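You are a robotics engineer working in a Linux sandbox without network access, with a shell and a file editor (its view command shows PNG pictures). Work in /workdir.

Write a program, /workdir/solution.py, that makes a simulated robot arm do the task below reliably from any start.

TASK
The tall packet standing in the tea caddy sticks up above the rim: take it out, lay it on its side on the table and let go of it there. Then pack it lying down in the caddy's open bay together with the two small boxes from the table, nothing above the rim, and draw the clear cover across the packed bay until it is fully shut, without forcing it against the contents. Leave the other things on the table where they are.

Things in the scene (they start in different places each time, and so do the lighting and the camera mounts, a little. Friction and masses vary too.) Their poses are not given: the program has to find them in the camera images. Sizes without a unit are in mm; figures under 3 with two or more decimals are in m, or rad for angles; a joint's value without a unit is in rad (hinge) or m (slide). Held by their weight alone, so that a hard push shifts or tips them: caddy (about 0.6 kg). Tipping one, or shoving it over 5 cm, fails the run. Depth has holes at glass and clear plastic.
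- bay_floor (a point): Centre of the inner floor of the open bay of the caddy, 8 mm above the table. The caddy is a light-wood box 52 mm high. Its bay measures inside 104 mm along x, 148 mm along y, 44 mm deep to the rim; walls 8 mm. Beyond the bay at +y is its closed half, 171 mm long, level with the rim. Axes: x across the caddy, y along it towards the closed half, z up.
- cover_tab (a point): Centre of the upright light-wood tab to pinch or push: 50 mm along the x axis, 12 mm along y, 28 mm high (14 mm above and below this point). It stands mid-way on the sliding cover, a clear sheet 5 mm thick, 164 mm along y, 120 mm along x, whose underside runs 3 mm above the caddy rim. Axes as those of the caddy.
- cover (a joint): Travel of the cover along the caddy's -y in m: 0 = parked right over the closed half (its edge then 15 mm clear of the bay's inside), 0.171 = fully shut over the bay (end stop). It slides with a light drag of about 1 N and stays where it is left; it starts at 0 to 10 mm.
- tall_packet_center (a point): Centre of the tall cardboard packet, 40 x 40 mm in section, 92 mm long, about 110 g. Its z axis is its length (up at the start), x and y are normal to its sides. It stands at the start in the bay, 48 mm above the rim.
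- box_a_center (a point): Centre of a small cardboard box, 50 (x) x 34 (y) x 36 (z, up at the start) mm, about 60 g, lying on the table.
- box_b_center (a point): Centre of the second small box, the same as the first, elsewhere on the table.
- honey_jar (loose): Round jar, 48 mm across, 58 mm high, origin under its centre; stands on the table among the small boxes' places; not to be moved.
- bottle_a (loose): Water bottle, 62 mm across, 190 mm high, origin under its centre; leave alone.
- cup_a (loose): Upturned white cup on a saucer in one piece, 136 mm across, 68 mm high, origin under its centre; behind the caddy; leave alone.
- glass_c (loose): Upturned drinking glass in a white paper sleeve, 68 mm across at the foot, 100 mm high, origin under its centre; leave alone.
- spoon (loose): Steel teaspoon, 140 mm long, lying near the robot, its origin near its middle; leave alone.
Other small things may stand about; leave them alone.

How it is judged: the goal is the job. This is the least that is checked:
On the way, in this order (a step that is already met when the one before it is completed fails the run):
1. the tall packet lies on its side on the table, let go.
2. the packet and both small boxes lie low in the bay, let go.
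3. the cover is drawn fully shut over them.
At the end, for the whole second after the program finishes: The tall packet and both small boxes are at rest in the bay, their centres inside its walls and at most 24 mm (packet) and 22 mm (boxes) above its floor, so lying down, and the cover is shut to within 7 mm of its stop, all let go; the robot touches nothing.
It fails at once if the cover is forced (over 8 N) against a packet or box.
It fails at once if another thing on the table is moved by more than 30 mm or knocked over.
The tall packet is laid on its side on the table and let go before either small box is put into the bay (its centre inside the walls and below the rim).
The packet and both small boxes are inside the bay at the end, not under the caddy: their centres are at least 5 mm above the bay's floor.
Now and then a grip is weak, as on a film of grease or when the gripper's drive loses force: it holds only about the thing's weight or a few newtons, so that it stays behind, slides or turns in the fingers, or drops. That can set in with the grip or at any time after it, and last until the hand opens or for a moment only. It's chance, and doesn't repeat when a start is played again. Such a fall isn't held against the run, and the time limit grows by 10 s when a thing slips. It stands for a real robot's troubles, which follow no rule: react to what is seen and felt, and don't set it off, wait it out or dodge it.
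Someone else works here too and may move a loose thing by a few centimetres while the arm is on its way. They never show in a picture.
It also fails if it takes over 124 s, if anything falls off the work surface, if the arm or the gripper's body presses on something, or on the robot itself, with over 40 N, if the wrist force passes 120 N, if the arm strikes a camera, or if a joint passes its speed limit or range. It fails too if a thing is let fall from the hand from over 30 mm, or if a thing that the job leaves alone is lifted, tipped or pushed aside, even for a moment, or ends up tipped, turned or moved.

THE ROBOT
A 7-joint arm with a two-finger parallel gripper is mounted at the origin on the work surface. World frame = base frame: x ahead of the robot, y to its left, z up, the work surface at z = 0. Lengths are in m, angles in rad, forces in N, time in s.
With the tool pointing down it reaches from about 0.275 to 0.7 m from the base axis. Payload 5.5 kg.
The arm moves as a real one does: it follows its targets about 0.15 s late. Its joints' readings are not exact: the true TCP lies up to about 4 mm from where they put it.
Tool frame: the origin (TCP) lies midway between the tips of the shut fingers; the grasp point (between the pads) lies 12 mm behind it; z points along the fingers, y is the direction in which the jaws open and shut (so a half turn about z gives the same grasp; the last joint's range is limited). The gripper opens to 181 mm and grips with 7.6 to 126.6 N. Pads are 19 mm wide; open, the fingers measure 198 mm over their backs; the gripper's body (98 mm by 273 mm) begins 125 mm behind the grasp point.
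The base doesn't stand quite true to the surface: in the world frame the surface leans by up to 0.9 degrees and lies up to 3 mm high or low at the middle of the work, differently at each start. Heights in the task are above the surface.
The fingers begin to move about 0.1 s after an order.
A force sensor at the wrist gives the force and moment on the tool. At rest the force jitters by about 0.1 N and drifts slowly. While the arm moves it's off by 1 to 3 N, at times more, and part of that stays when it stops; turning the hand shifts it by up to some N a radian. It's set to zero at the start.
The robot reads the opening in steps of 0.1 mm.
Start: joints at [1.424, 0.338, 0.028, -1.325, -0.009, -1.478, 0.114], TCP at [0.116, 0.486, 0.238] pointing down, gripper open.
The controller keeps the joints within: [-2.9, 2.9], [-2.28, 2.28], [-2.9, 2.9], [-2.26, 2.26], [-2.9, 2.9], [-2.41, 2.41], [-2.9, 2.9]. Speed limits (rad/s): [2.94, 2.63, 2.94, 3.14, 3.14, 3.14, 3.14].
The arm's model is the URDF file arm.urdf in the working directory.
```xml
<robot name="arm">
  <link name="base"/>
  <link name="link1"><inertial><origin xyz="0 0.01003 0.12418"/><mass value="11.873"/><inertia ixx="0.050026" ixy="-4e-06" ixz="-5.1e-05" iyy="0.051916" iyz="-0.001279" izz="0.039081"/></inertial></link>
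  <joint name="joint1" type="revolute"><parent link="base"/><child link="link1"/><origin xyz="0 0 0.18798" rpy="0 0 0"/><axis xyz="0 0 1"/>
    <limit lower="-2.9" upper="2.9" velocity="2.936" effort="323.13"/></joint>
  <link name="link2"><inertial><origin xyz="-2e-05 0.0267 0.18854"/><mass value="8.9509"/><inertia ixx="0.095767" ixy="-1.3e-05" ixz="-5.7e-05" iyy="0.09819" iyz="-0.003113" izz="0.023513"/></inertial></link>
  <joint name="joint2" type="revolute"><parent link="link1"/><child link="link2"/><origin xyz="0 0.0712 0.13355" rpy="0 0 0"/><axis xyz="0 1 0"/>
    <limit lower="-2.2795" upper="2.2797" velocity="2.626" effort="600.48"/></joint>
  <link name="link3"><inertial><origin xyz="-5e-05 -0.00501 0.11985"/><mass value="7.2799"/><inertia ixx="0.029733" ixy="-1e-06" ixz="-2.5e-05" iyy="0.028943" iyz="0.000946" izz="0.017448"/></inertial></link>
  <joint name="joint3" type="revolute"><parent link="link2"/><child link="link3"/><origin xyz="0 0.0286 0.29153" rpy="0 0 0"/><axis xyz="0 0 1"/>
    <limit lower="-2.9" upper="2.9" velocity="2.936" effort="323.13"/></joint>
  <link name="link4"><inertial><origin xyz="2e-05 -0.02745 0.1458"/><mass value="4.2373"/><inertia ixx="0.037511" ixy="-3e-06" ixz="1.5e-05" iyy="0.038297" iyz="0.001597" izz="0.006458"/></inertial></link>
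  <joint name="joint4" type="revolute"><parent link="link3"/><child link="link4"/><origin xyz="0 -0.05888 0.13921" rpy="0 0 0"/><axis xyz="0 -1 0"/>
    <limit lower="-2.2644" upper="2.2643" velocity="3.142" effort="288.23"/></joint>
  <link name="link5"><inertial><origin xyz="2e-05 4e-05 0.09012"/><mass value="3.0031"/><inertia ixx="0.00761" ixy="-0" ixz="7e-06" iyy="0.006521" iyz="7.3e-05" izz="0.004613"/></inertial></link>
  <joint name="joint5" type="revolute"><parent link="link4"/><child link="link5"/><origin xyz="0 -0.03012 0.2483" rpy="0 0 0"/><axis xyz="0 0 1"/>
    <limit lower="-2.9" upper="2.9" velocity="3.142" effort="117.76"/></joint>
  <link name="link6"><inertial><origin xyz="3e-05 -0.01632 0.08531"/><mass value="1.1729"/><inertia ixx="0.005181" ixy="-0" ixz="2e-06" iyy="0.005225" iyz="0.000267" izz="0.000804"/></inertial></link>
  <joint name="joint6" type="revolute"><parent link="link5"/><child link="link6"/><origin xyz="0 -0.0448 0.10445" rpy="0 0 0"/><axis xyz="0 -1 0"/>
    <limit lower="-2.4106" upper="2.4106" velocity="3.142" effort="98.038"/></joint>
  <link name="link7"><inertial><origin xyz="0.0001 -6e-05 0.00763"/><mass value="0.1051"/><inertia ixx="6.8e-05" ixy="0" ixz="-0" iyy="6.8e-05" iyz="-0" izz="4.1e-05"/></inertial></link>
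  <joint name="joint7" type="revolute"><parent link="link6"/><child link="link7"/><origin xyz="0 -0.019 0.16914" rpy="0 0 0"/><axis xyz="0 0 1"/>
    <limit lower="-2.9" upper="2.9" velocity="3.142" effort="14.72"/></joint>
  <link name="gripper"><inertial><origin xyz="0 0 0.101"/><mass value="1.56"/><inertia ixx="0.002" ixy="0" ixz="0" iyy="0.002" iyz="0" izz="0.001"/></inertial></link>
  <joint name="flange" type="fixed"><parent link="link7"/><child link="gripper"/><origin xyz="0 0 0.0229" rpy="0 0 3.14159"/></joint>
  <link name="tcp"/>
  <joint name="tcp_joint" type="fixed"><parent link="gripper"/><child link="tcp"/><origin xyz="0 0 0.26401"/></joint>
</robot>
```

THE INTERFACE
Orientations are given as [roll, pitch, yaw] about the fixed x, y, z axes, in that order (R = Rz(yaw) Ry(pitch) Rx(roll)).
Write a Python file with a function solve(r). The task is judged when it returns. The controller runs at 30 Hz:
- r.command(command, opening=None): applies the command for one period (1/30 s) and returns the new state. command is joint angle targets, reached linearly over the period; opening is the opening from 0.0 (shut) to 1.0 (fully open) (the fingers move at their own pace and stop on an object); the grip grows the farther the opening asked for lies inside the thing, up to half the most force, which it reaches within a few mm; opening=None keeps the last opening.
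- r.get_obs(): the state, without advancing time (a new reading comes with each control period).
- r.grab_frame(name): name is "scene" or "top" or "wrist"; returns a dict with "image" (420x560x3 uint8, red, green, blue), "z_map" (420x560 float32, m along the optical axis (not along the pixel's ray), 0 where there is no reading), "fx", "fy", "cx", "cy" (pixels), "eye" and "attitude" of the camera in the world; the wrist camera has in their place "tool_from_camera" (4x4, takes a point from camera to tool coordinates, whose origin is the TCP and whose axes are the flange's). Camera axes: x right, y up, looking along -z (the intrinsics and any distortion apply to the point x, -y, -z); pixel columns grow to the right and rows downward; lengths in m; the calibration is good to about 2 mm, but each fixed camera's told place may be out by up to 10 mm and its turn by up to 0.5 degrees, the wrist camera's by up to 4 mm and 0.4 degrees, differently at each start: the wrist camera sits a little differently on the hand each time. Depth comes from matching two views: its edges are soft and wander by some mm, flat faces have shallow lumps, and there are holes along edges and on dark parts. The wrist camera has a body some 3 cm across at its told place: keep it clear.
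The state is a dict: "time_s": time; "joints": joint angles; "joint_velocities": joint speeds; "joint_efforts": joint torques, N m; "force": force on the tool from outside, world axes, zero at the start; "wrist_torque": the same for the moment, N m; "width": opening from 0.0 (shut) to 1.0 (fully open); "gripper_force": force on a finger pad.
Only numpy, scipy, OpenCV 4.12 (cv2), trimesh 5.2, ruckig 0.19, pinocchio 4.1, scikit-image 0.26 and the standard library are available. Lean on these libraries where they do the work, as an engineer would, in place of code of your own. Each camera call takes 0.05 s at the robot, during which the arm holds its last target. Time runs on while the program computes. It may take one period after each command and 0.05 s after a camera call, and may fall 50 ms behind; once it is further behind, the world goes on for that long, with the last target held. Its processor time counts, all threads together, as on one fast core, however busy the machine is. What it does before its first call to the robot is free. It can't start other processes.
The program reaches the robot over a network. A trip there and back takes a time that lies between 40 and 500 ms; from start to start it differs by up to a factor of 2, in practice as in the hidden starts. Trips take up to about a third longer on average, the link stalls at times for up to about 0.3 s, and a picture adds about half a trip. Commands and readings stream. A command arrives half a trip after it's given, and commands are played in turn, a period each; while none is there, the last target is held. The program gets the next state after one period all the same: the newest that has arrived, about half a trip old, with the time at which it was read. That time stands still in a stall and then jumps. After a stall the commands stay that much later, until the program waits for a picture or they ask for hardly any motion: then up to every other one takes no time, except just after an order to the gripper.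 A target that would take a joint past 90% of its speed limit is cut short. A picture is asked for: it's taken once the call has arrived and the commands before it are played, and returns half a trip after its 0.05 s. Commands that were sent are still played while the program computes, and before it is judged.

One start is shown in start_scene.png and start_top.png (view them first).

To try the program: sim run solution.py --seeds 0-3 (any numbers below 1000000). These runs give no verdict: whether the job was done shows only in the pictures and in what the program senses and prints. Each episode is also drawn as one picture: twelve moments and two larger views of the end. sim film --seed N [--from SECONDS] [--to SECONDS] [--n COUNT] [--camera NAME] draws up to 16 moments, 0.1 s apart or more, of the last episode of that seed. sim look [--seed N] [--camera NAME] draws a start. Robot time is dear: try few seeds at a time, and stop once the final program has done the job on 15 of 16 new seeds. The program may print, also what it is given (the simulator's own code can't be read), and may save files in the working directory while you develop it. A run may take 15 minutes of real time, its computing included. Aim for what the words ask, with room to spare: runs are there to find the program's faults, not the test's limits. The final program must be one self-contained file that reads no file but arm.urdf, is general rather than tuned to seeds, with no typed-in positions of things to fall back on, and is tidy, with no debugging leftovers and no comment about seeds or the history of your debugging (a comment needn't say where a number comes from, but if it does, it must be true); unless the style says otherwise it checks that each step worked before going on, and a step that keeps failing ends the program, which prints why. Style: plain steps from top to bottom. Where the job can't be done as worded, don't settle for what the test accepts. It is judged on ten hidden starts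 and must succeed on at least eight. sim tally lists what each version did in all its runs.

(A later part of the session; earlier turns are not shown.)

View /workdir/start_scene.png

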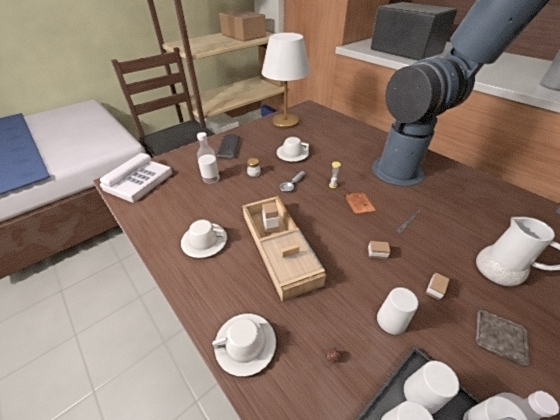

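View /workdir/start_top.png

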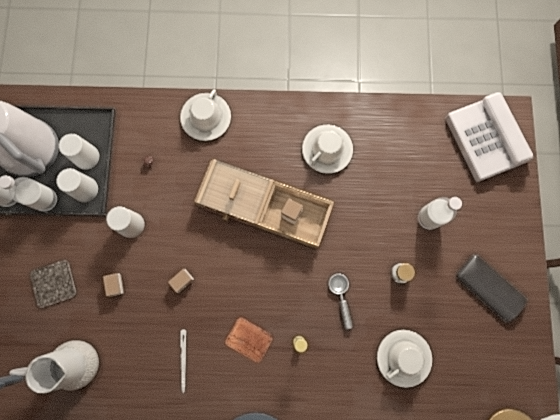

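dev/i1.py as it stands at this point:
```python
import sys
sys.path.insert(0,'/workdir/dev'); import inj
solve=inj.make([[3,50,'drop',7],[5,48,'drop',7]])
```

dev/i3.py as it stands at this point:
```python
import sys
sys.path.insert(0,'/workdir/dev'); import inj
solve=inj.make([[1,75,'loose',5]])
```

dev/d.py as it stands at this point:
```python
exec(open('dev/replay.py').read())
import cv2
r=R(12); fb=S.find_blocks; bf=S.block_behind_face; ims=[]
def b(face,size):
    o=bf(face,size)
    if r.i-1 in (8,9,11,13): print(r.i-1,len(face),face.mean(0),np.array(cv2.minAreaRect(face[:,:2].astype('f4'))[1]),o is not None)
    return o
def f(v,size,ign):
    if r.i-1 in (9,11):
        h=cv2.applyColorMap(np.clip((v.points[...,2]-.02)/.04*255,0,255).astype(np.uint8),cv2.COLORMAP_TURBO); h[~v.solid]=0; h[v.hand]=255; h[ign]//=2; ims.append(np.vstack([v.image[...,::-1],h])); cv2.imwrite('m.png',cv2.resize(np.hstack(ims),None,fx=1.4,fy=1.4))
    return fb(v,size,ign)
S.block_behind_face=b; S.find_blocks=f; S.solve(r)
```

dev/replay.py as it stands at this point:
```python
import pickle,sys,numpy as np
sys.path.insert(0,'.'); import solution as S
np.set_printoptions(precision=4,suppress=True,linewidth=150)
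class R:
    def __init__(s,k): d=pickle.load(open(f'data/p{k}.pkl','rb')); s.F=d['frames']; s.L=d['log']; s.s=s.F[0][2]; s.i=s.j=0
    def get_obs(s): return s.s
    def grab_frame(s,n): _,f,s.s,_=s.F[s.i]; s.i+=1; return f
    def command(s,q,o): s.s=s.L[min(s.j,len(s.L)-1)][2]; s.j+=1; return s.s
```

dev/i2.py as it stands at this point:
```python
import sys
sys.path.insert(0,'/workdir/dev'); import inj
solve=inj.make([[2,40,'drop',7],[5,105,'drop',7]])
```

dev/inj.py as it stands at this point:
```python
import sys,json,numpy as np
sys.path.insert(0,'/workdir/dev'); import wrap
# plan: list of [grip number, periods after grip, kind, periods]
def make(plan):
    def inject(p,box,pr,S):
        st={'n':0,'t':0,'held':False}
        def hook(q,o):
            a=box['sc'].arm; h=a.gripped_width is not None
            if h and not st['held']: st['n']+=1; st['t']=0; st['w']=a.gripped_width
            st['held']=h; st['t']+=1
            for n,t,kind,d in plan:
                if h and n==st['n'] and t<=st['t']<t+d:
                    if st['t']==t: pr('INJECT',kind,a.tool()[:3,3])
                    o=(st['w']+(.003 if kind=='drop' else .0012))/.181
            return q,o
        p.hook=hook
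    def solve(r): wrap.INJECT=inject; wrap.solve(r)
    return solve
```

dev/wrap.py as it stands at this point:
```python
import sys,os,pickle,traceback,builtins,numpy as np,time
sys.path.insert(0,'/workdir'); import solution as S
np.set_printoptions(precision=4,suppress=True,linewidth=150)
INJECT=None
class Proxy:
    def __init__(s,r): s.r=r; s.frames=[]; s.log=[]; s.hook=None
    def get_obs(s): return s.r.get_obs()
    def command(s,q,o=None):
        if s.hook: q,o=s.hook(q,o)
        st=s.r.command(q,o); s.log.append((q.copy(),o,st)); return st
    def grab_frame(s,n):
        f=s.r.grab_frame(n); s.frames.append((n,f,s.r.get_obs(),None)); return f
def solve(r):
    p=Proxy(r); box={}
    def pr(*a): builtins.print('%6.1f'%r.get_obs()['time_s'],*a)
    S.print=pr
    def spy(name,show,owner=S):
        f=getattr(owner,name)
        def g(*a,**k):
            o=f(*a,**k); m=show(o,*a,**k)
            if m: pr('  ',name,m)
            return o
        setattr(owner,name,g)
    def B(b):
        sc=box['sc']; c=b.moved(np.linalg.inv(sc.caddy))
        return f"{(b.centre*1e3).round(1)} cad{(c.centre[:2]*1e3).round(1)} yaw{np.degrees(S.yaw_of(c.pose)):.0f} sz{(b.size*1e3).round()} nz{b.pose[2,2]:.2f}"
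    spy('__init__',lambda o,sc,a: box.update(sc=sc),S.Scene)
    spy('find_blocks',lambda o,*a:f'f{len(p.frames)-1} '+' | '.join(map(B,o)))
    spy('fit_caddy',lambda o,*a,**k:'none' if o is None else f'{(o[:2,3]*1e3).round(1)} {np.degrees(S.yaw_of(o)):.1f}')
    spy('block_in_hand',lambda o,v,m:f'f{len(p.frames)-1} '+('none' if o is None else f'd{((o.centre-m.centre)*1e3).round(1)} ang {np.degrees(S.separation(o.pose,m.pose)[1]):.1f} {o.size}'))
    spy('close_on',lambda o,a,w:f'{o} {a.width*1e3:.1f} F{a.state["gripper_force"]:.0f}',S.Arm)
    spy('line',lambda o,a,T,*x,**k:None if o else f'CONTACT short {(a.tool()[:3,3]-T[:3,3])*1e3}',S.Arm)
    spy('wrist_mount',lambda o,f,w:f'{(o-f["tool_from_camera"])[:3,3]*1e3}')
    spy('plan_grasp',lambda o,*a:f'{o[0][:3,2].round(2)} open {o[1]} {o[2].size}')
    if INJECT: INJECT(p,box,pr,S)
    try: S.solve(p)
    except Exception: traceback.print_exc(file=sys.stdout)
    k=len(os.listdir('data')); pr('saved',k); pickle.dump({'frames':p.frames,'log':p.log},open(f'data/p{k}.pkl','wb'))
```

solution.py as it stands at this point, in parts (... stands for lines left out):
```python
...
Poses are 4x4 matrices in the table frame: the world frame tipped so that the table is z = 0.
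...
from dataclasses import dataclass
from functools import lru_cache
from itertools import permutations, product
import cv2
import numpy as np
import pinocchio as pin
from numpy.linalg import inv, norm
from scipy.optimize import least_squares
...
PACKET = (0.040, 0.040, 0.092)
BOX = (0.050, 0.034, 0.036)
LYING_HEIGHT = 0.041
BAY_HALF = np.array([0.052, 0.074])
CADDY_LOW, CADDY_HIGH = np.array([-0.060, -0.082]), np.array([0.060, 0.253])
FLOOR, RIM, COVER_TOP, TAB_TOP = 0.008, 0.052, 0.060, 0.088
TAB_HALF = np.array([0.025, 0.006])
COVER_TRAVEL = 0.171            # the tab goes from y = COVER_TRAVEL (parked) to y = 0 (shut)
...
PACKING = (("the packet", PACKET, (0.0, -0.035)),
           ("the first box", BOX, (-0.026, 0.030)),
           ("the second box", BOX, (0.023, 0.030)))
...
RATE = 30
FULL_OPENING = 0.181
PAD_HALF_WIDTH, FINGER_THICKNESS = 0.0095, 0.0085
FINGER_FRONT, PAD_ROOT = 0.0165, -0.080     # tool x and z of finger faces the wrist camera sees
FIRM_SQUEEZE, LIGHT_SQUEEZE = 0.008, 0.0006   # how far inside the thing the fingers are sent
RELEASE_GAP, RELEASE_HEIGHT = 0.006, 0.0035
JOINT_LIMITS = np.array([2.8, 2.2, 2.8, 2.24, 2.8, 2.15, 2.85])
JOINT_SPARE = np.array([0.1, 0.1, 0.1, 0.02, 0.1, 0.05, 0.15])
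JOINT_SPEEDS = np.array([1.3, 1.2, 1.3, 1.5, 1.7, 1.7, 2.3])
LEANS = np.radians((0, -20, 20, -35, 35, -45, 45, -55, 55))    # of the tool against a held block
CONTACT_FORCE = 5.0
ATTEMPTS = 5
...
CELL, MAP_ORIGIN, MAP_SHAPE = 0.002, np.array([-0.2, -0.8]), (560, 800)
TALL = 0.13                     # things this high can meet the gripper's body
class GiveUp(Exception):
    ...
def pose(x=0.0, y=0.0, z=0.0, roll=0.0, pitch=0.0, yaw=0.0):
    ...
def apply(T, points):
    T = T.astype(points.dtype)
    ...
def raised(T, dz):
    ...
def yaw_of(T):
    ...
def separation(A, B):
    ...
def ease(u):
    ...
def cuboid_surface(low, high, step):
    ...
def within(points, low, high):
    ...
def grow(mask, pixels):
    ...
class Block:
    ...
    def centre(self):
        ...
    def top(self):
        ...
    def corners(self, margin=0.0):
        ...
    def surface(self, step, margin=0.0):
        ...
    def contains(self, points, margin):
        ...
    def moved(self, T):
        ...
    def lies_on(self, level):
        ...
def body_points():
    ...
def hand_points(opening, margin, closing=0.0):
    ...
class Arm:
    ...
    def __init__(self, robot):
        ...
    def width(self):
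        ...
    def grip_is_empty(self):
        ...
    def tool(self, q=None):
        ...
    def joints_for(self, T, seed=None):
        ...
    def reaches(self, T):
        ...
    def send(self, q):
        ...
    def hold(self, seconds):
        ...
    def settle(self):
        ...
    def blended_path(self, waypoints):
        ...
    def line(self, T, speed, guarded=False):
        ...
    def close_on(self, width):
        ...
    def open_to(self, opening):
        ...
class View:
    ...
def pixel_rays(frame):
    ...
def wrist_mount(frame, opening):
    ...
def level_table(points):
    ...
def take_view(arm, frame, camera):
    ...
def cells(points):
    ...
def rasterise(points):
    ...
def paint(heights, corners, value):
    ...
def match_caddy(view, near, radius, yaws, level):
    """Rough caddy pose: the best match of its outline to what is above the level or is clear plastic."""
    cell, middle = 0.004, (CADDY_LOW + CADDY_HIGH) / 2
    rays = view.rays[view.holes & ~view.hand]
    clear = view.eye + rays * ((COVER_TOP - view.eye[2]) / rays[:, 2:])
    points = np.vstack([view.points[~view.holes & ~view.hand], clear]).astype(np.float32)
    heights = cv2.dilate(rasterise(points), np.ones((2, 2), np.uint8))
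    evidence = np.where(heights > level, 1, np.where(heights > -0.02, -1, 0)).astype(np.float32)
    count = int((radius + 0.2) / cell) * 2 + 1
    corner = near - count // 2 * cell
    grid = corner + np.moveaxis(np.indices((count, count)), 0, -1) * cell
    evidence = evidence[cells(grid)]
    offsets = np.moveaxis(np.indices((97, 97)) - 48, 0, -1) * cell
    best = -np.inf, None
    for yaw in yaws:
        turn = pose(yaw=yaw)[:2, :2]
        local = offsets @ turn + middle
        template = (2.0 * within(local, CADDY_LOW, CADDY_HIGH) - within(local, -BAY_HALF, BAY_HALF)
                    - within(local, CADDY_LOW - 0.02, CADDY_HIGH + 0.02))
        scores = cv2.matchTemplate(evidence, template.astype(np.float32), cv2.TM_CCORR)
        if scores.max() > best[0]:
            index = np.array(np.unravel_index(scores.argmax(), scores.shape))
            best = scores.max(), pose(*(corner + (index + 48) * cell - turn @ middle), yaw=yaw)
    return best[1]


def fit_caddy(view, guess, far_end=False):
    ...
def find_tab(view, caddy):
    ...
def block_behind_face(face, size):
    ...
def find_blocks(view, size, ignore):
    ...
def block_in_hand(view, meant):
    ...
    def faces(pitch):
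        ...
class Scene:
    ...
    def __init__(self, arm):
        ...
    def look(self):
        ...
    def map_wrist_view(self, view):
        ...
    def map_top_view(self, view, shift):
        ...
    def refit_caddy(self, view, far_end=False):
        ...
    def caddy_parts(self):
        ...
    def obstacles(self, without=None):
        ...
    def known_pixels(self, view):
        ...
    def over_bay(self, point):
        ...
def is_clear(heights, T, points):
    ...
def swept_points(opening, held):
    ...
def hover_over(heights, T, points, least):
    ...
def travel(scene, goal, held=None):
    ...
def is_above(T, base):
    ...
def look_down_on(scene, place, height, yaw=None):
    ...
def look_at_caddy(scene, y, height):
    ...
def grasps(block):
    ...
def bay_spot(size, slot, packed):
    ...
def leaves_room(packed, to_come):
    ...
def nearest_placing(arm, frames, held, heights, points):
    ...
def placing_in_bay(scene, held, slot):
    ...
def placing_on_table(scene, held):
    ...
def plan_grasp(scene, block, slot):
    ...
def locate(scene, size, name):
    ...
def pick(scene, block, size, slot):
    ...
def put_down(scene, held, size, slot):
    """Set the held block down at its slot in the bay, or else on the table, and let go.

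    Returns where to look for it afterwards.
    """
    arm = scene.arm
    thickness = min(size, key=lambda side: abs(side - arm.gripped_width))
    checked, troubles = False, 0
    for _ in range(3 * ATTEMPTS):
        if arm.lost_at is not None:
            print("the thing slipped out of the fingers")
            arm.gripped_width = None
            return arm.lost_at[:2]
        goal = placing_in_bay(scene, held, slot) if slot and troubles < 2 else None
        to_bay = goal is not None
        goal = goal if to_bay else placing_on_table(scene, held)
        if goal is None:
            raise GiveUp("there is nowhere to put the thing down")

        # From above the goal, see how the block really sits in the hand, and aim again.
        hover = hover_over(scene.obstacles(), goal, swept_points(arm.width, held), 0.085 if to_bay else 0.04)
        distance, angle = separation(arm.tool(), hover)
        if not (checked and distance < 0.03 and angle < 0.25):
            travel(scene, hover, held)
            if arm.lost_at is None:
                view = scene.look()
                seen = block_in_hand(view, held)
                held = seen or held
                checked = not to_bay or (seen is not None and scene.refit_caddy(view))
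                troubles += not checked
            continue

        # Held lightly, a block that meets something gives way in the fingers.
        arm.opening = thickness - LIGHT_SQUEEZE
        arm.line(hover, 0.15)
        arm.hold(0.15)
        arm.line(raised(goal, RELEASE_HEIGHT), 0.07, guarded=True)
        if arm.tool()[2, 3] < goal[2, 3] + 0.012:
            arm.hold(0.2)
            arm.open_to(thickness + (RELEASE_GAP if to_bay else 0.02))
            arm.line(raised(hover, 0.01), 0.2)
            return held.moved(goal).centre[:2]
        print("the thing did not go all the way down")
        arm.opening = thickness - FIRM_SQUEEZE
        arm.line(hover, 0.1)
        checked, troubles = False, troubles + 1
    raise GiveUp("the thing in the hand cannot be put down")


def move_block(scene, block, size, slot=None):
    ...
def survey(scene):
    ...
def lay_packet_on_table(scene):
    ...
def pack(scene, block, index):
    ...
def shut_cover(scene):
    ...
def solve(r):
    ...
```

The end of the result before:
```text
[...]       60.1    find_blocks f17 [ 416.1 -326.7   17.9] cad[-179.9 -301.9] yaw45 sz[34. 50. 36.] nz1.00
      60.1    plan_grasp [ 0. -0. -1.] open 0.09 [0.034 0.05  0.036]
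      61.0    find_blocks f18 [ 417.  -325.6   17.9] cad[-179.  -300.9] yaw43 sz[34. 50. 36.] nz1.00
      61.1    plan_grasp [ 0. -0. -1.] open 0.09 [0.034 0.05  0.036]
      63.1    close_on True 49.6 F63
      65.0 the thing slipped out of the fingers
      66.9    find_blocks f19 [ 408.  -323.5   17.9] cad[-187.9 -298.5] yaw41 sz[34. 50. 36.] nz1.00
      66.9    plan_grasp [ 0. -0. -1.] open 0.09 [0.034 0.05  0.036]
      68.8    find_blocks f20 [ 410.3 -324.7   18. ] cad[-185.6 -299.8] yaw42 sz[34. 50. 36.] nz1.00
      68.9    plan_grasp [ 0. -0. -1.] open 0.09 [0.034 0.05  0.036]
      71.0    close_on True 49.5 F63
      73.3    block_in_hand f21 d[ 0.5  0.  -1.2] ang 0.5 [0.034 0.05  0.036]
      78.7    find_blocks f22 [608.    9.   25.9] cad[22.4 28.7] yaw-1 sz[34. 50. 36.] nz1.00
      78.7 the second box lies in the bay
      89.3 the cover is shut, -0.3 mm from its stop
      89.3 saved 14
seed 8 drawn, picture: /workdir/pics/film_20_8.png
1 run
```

```bash
cd /workdir; cat > dev/d.py <<'E'
exec(open('dev/replay.py').read())
import cv2
r=R(13); mc=S.match_caddy; ims=[]
def m(v,*a):
    o=mc(v,*a); print(o[:2,3],np.degrees(S.yaw_of(o)))
    h=cv2.applyColorMap(np.clip((v.points[...,2]+.01)/.1*255,0,255).astype(np.uint8),cv2.COLORMAP_TURBO); h[v.holes]=0; h[v.hand]=255; ims.append(np.vstack([v.image[...,::-1],h])); cv2.imwrite('m.png',np.hstack(ims))
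    return o
S.match_caddy=m; S.solve(r)
E
python dev/d.py; sim film --seed 10 --from 58.1 --to 59.1 --n 9 --camera wrist
```

View /workdir/m.png

```text
[0.6151 0.225 ] -174.00000000000003
[0.6115 0.2214] -177.0
[0.6115 0.2214] -177.0
stopped: the caddy cannot be found
picture: /workdir/pics/part_0_10.png
```

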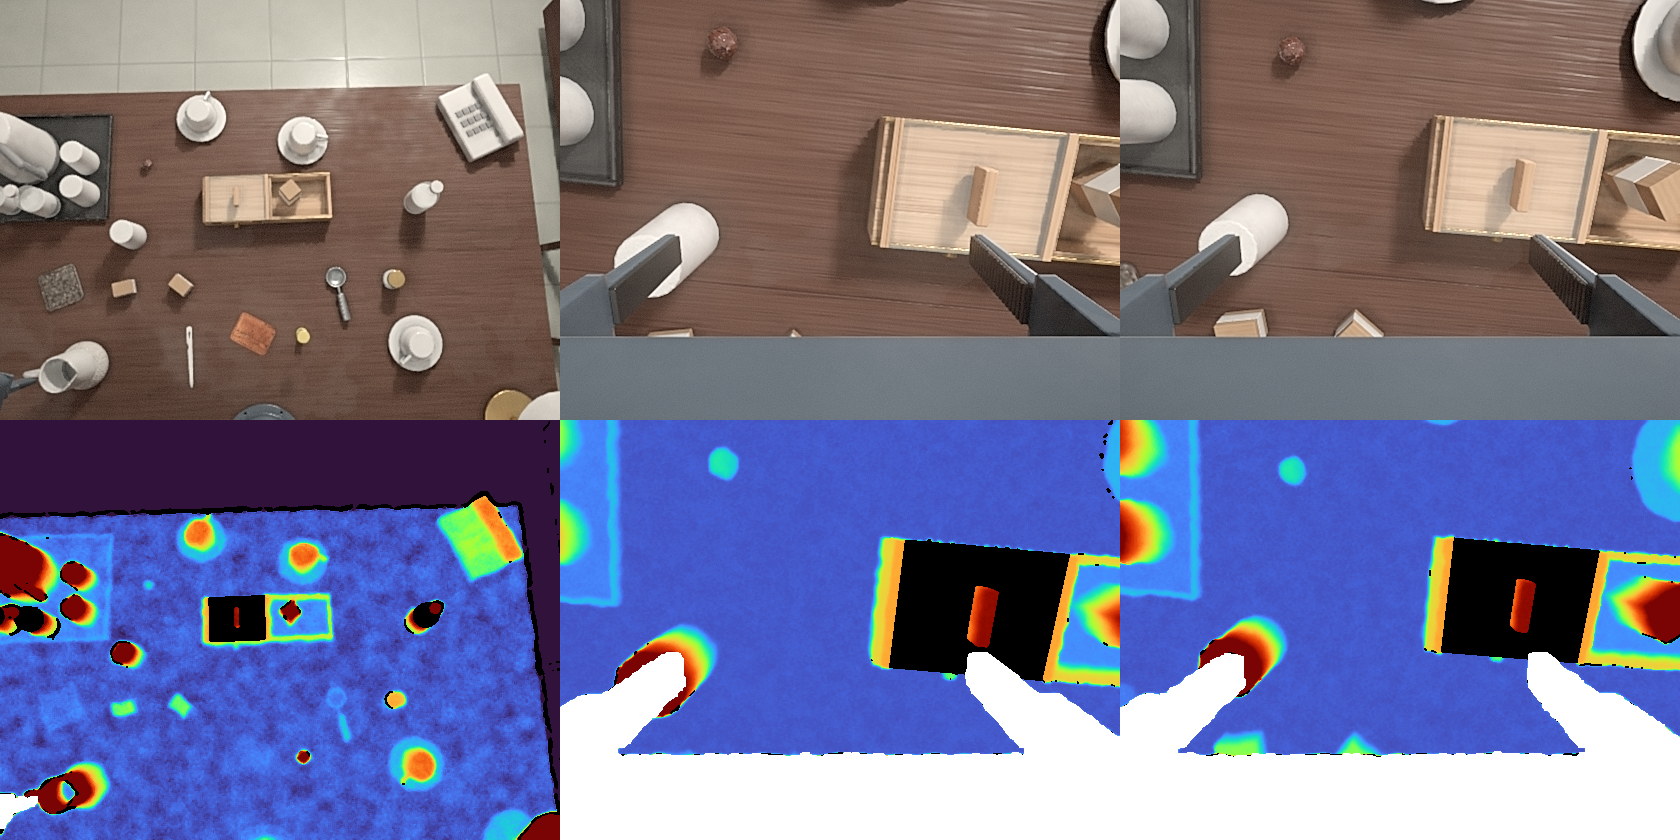

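```bash
cd /workdir; python - <<'E'
s=open('solution.py').read()
def rep(a,b):
    global s
    assert a in s,a
    s=s.replace(a,b)
rep('''    evidence = evidence[cells(grid)]
''','''    evidence = evidence[cells(grid)]
    # The thin walls alone tell one end from the other: they count extra, and when only roughly hit.
    evidence = np.dstack([evidence, cv2.dilate(evidence, np.ones((5, 5), np.uint8))])
''')
rep('''        template = (2.0 * within(local, CADDY_LOW, CADDY_HIGH) - within(local, -BAY_HALF, BAY_HALF)
                    - within(local, CADDY_LOW - 0.02, CADDY_HIGH + 0.02))
''','''        inside = within(local, CADDY_LOW, CADDY_HIGH)
        wood = inside & ~within(local, -BAY_HALF, BAY_HALF)
        around = ~inside & within(local, CADDY_LOW - 0.02, CADDY_HIGH + 0.02)
        template = np.dstack([1.0 * wood - around, 2.0 * (wood & (local[..., 1] < BAY_HALF[1]))])
''')
open('solution.py','w').write(s)
E
cat > dev/d.py <<'E'
exec(open('dev/replay.py').read())
import cv2,os,time
mt=cv2.matchTemplate; sc_=[]
def m(*a): o=mt(*a); sc_.append(o.max()); return o
cv2.matchTemplate=m
for k in range(len(os.listdir('data'))):
  d=pickle.load(open(f'data/p{k}.pkl','rb')); r=R(k); arm=S.Arm(r); sc=S.Scene(arm); f=d['frames'][0][1]
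  top=S.take_view(arm,f,S.pose(*f['eye'],*f['attitude'])); sc_.clear(); t=time.process_time(); c=S.match_caddy(top,np.array([.4,0]),.4,np.radians(np.arange(0,360,6)),.03); t=time.process_time()-t
  a=np.array(sc_); a=np.roll(a,-a.argmax()); E=[]
  sc.map_top_view(top,np.zeros(3))
  for i,(n,f,s,_) in enumerate(d['frames']):
    if n!='wrist' or k<2 or k==13: continue
    r.i=i; r.L=[(0,0,s)]; v=sc.look()
    if v.tool[2,2]>-.95 or np.linalg.norm(v.tool[:2,3]-c[:2,3])>.12: continue
    tab=S.find_tab(v,c); o=S.fit_caddy(v,c,tab is not None and tab<.08)
    if o is not None: m_=S.match_caddy(v,S.apply(c,np.array([0,.085,0]))[:2],.05,S.yaw_of(c)+np.radians(np.arange(-9,10,3)),.046); E.append(round(np.linalg.norm((m_-o)[:2,3])*1e3)); c=o
    else: E.append(None)
  print(k,c[:2,3],np.degrees(S.yaw_of(c)).round(),a[0].round(),a[4:-3].max().round(),'%.2f s'%t,len(sc.leads[S.BOX]),E)
E
OMP_NUM_THREADS=1 python dev/d.py
```

View /workdir/pics/part_0_10.png

```text
0 [ 0.6176 -0.1093] -18.0 2564.0 1620.0 2.47 s 2 []
1 [ 0.5929 -0.009 ] 6.0 2611.0 1882.0 1.91 s 2 []
2 [ 0.6069 -0.1039] -19.0 2564.0 1620.0 2.25 s 2 [2, 0]
3 [ 0.607  -0.1037] -19.0 2564.0 1620.0 2.22 s 2 [1, 1]
4 [ 0.6071 -0.1026] -19.0 2564.0 1620.0 2.19 s 2 [2, 0, 4, 3, 3, 2, 4, 4, 2, 1, 4]
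5 [ 0.5718 -0.1083] -4.0 2650.0 1682.0 1.81 s 2 [3, 1, 7, 3, 3, 2, 5, 4, 1, 6]
6 [ 0.6254 -0.0756] -17.0 2601.0 1698.0 2.51 s 2 [2, 1, 4, 2, 3, 3, 4, 1, 1, 6]
7 [ 0.5832 -0.104 ] -18.0 2620.0 1679.0 1.91 s 2 [1, 1, 3, 2, 5, 3, 5, 2, 5, 3]
8 [ 0.5977 -0.0229] 6.0 2611.0 1882.0 1.74 s 2 [3, 4, 3, 2, 4, 2, 4, 4, 4, 6]
9 [ 0.6046 -0.0304] -14.0 2580.0 1613.0 2.19 s 2 [2, 4, 4, 3, 3, 1, 4, 2, 1, 1, 1]
10 [ 0.5495 -0.0217] 2.0 2388.0 1870.0 2.10 s 2 [5, 1, 2, 3, 3, 0, 4, 1, 5, 1, 3, 4, 2, 1, 2, 1]
11 [ 0.5975 -0.096 ] -10.0 2495.0 1683.0 2.28 s 2 [3, 4, 4, 2, 5, 3, 4, 4, 5, 3, 3, 5]
12 [ 0.616  -0.0427] -12.0 2550.0 1623.0 2.18 s 2 [1, 4, 5, 2, 5, 1, 1, 2, 1, 2, 4, 1, 1, 4, 3, 3, 3]
13 [ 0.632  -0.1015] 0.0 2308.0 1539.0 1.69 s 2 []
14 [ 0.5865 -0.0228] 1.0 2388.0 1870.0 2.35 s 2 [5, 1, 2, 1, 5, 3, 4, 2, 5, 7]
```

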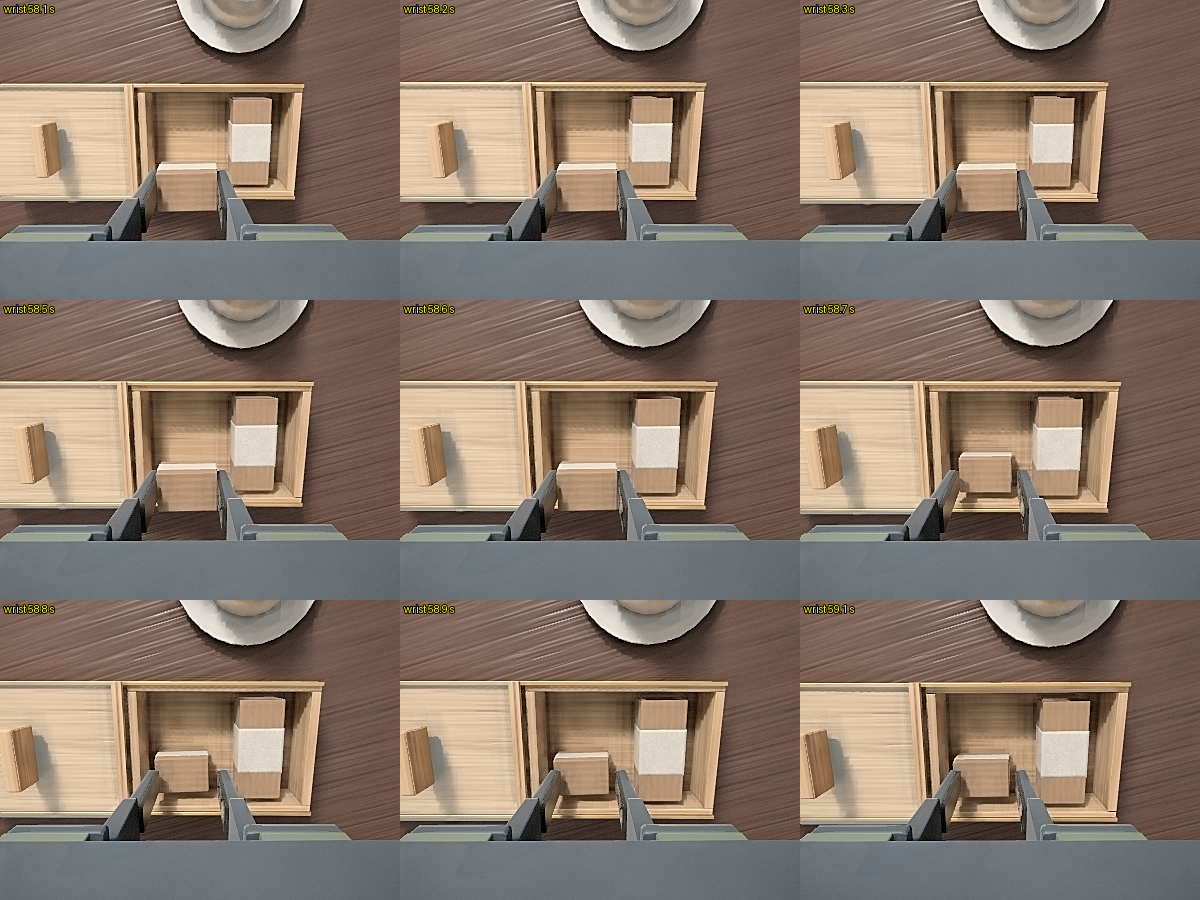

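```bash
cd /workdir; python - <<'E'
s=open('solution.py').read()
def rep(a,b):
    global s
    assert a in s,a
    s=s.replace(a,b)
rep("    evidence = np.dstack([evidence, cv2.dilate(evidence, np.ones((5, 5), np.uint8))])\n","    roughly = cv2.dilate(evidence, np.ones((5, 5), np.uint8))\n")
rep('''        template = np.dstack([1.0 * wood - around, 2.0 * (wood & (local[..., 1] < BAY_HALF[1]))])
        scores = cv2.matchTemplate(evidence, template.astype(np.float32), cv2.TM_CCORR)
''','''        walls = wood & (local[..., 1] < BAY_HALF[1])
        scores = (cv2.matchTemplate(evidence, np.float32(wood) - around, cv2.TM_CCORR)
                  + 2 * cv2.matchTemplate(roughly, np.float32(walls), cv2.TM_CCORR))
''')
rep("RELEASE_HEIGHT), 0.07,","RELEASE_HEIGHT), 0.06,")
open('solution.py','w').write(s)
E
sed -i "s/(.003 if kind=='drop' else .0012)/(.002 if kind=='drop' else .0009)/" dev/inj.py
sed -i 's/except Exception: traceback/except BaseException: traceback/' dev/wrap.py
mk(){ printf "import sys\nsys.path.insert(0,'/workdir/dev'); import inj\nsolve=inj.make($2)\n" > dev/$1.py; }
mk i1 "[[3,50,'drop',5],[5,52,'drop',5]]"; mk i2 "[[3,105,'drop',4]]"; mk i3 "[[2,10,'loose',4],[4,56,'drop',5]]"
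sim run dev/i1.py --seeds 9 > o1 & sim run dev/i2.py --seeds 10 > o2 & sim run dev/i3.py --seeds 11 > o3 & wait; cat o1 o2 o3 | grep -v -e fit_caddy.\\[ -e plan_grasp -e close_on.True
```

```text
seed 9: ran (70.85 s, 1.56 s of it while the program computed)
  peaks (forces smoothed over 0.04 s; joint_speed as a share of its limit): {'wrist_N': 4.51, 'joint_speed': 0.72}; upsets: ['box_a was moved 22 mm at 36.2 s']
  printed:
       3.8    wrist_mount [ 0.8482 -1.2875  1.0717]
       5.3    find_blocks f2 [631.2 -79.1  53.5] cad[ 9.2 23.5] yaw38 sz[40. 40. 92.] nz1.00
       7.6    find_blocks f3 [629.1 -79.7  53.6] cad[ 7.2 22.9] yaw38 sz[40. 40. 92.] nz1.00
      13.6    block_in_hand f4 d[-0.3 -0.   0.3] ang 0.5 [0.092 0.04  0.04 ]
      19.9    find_blocks f5 [459.4 -78.   19.8] cad[-162.5   26.9] yaw89 sz[92. 40. 40.] nz1.00
      19.9 the packet lies on the table
      21.9    find_blocks f6 [459.1 -80.9  19.8] cad[-162.8   23.9] yaw88 sz[92. 40. 40.] nz1.00
      27.2    block_in_hand f7 d[-1.7 -0.   0.5] ang 0.0 [0.092 0.04  0.04 ]
      33.1    find_blocks f8 [ 622.1 -138.    27.8] cad[  1.  -35.3] yaw0 sz[92. 40. 40.] nz1.00
      33.1 the packet lies in the bay
      35.1    find_blocks f9 [395.  355.3  17.8] cad[-215.6  462.7] yaw11 sz[34. 50. 36.] nz1.00 | [400.4 210.1  17.7] cad[-213.2  317.4] yaw50 sz[50. 34. 36.] nz1.00
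      37.1    find_blocks f10 [399.5 206.2  17.8] cad[-214.3  313.5] yaw51 sz[50. 34. 36.] nz1.00
      41.0 INJECT drop [ 0.5907 -0.0607  0.1078]
      42.1    block_in_hand f11 none
      42.3 the thing slipped out of the fingers
      43.5    find_blocks f12 [604.7 -88.5  25.7] cad[-17.6  14.3] yaw77 sz[50. 34. 36.] nz1.00
      43.5 the first box lies in the bay
      45.7    find_blocks f13 [375.7 346.7  17.6] cad[-239.4  453.1] yaw14 sz[34. 50. 36.] nz1.00
      47.3    find_blocks f14 [376.3 344.7  17.7] cad[-238.9  451.1] yaw11 sz[34. 50. 36.] nz1.00
      52.5    block_in_hand f15 d[ 1.  -0.   0.1] ang 0.5 [0.034 0.05  0.036]
      58.5    find_blocks f16 [649.9 -73.3  25.6] cad[28.5 29.8] yaw88 sz[50. 34. 36.] nz1.00
      58.5 the second box lies in the bay
      69.3 the cover is shut, 1.0 mm from its stop
      69.3 saved 15
seed 9 drawn, picture: /workdir/pics/film_22_9.png
1 run
seed 10: ran (82.18 s, 1.64 s of it while the program computed)
  peaks (forces smoothed over 0.04 s; joint_speed as a share of its limit): {'wrist_N': 3.85, 'joint_speed': 0.71}
  printed:
       3.4    wrist_mount [ 3.1872  3.0157 -2.564 ]
       4.7    find_blocks f2 [ 620.5 -137.2   53.8] cad[  2.1 -26.8] yaw31 sz[40. 40. 92.] nz1.00
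       7.0    find_blocks f3 [ 619.3 -137.7   53.9] cad[  1.  -27.5] yaw30 sz[40. 40. 92.] nz1.00
      11.9 the thing slipped out of the fingers
      13.8    find_blocks f4 [ 617.1 -140.6   53.8] cad[ -3.3 -28.6] yaw33 sz[40. 40. 92.] nz1.00
      16.3    find_blocks f5 [ 612.2 -139.1   54. ] cad[ -8.5 -28.5] yaw30 sz[40. 40. 92.] nz1.00
      20.1    find_blocks f6 [ 613.8 -138.    53.9] cad[ -7.3 -27. ] yaw31 sz[40. 40. 92.] nz1.00
      25.5    block_in_hand f7 d[ 1.1 -0.   0.5] ang 0.0 [0.092 0.04  0.04 ]
      31.6    find_blocks f8 [478.9 -57.5  19.8] cad[-158.6   14.6] yaw76 sz[92. 40. 40.] nz1.00
      31.6 the packet lies on the table
      33.4    find_blocks f9 [478.1 -56.8  19.7] cad[-159.6   15.1] yaw76 sz[92. 40. 40.] nz1.00
      38.1    block_in_hand f10 d[-0.8  0.  -0.8] ang 0.0 [0.092 0.04  0.04 ]
      39.4 INJECT drop [ 0.6181 -0.1465  0.083 ]
      40.0    line CONTACT short [ 0.0843  0.1102 51.7555]
      40.0 the thing did not go all the way down
      40.6 the thing slipped out of the fingers
      41.8    find_blocks f11 [ 624.1 -140.3   27.9] cad[  6.8 -28.7] yaw88 sz[40. 92. 40.] nz1.00
      41.8 the packet lies in the bay
      43.4    find_blocks f12 [ 426.4 -310.3   17.8] cad[-138.9 -244.9] yaw80 sz[34. 50. 36.] nz1.00
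      45.4    find_blocks f13 [ 424.7 -311.2   17.9] cad[-140.3 -246.2] yaw77 sz[34. 50. 36.] nz1.00
      49.9    block_in_hand f14 d[ 0.8  0.  -1.6] ang 0.0 [0.034 0.05  0.036]
      55.5    find_blocks f15 [617.2 -74.1  25.9] cad[-18.6  32.8] yaw89 sz[50. 34. 36.] nz1.00
      55.5 the first box lies in the bay
      57.5    find_blocks f16 [385.  359.1  17.8] cad[-359.   387.4] yaw93 sz[50. 34. 36.] nz1.00
      59.3    find_blocks f17 [386.5 357.2  18. ] cad[-357.1  385.9] yaw94 sz[50. 34. 36.] nz1.00
      64.4    block_in_hand f18 d[-0.2  0.  -0.9] ang 0.5 [0.034 0.05  0.036]
      70.1    find_blocks f19 [655.9 -88.3  25.8] cad[23.3 29.7] yaw90 sz[50. 34. 36.] nz1.00
      70.1 the second box lies in the bay
      80.7 the cover is shut, 0.3 mm from its stop
      80.7 saved 17
seed 10 drawn, picture: /workdir/pics/film_23_10.png
1 run
seed 11: ran (79.68 s, 1.3 s of it while the program computed)
  peaks (forces smoothed over 0.04 s; joint_speed as a share of its limit): {'wrist_N': 3.63, 'joint_speed': 0.72}
  printed:
       3.4    wrist_mount [ 4.1039 -0.4926 -3.0242]
       4.8    find_blocks f2 [572.5 -52.2  54.2] cad[-11.1  25.3] yaw57 sz[40. 40. 92.] nz1.00
       7.4    find_blocks f3 [570.3 -51.4  54.1] cad[-13.5  25.4] yaw56 sz[40. 40. 92.] nz1.00
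      13.6    block_in_hand f4 d[ 1.4  0.  -0.6] ang 0.0 [0.092 0.04  0.04 ]
      19.8    find_blocks f5 [437.5  -0.3  20. ] cad[-155.7   30. ] yaw106 sz[92. 40. 40.] nz1.00
      19.8 the packet lies on the table
      21.8    find_blocks f6 [439.6   0.9  20.2] cad[-154.1   32. ] yaw108 sz[92. 40. 40.] nz1.00
      24.3 INJECT loose [0.4396 0.0009 0.0497]
      26.3 the thing slipped out of the fingers
      27.9    find_blocks f7 [441.   -3.2  20.1] cad[-151.5   28.5] yaw20 sz[40. 92. 40.] nz1.00
      30.1    find_blocks f8 [442.5  -6.1  20. ] cad[-149.1   26.2] yaw108 sz[92. 40. 40.] nz1.00
      35.3    block_in_hand f9 d[-1.6  0.  -0.9] ang 0.0 [0.092 0.04  0.04 ]
      41.0    find_blocks f10 [ 561.2 -113.3   28.1] cad[  0.1 -35.8] yaw91 sz[40. 92. 40.] nz1.00
      41.0 the packet lies in the bay
      43.1    find_blocks f11 [412.8 345.8  17.9] cad[-293.5  347.1] yaw21 sz[50. 34. 36.] nz1.00
      44.7    find_blocks f12 [418.3 168.5  18. ] cad[-229.   181.8] yaw70 sz[50. 34. 36.] nz1.00 | [412.3 344.4  18. ] cad[-293.6  345.6] yaw22 sz[50. 34. 36.] nz1.00
      46.9    find_blocks f13 [410.5 344.8  18. ] cad[-295.4  345.3] yaw22 sz[50. 34. 36.] nz1.00
      50.8 INJECT drop [ 0.5589 -0.0359  0.1002]
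      51.9    block_in_hand f14 none
      52.0 the thing slipped out of the fingers
      53.2    find_blocks f15 [553.6 -60.8  25.9] cad[-26.3  11.3] yaw76 sz[50. 34. 36.] nz1.00
      53.2 the first box lies in the bay
      55.0    find_blocks f16 [417.1 168.9  17.9] cad[-231.2  182.9] yaw71 sz[50. 34. 36.] nz1.00
      56.9    find_blocks f17 [419.1 168.1  17.9] cad[-229.1  182.8] yaw72 sz[50. 34. 36.] nz1.00
      61.5    block_in_hand f18 d[-0.5  0.  -0.1] ang 0.5 [0.034 0.05  0.036]
      67.5    find_blocks f19 [605.4 -61.3  26.1] cad[23.7 27.7] yaw89 sz[50. 34. 36.] nz1.00
      67.5 the second box lies in the bay
      78.2 the cover is shut, -0.5 mm from its stop
      78.2 saved 16
seed 11 drawn, picture: /workdir/pics/film_21_11.png
1 run
```

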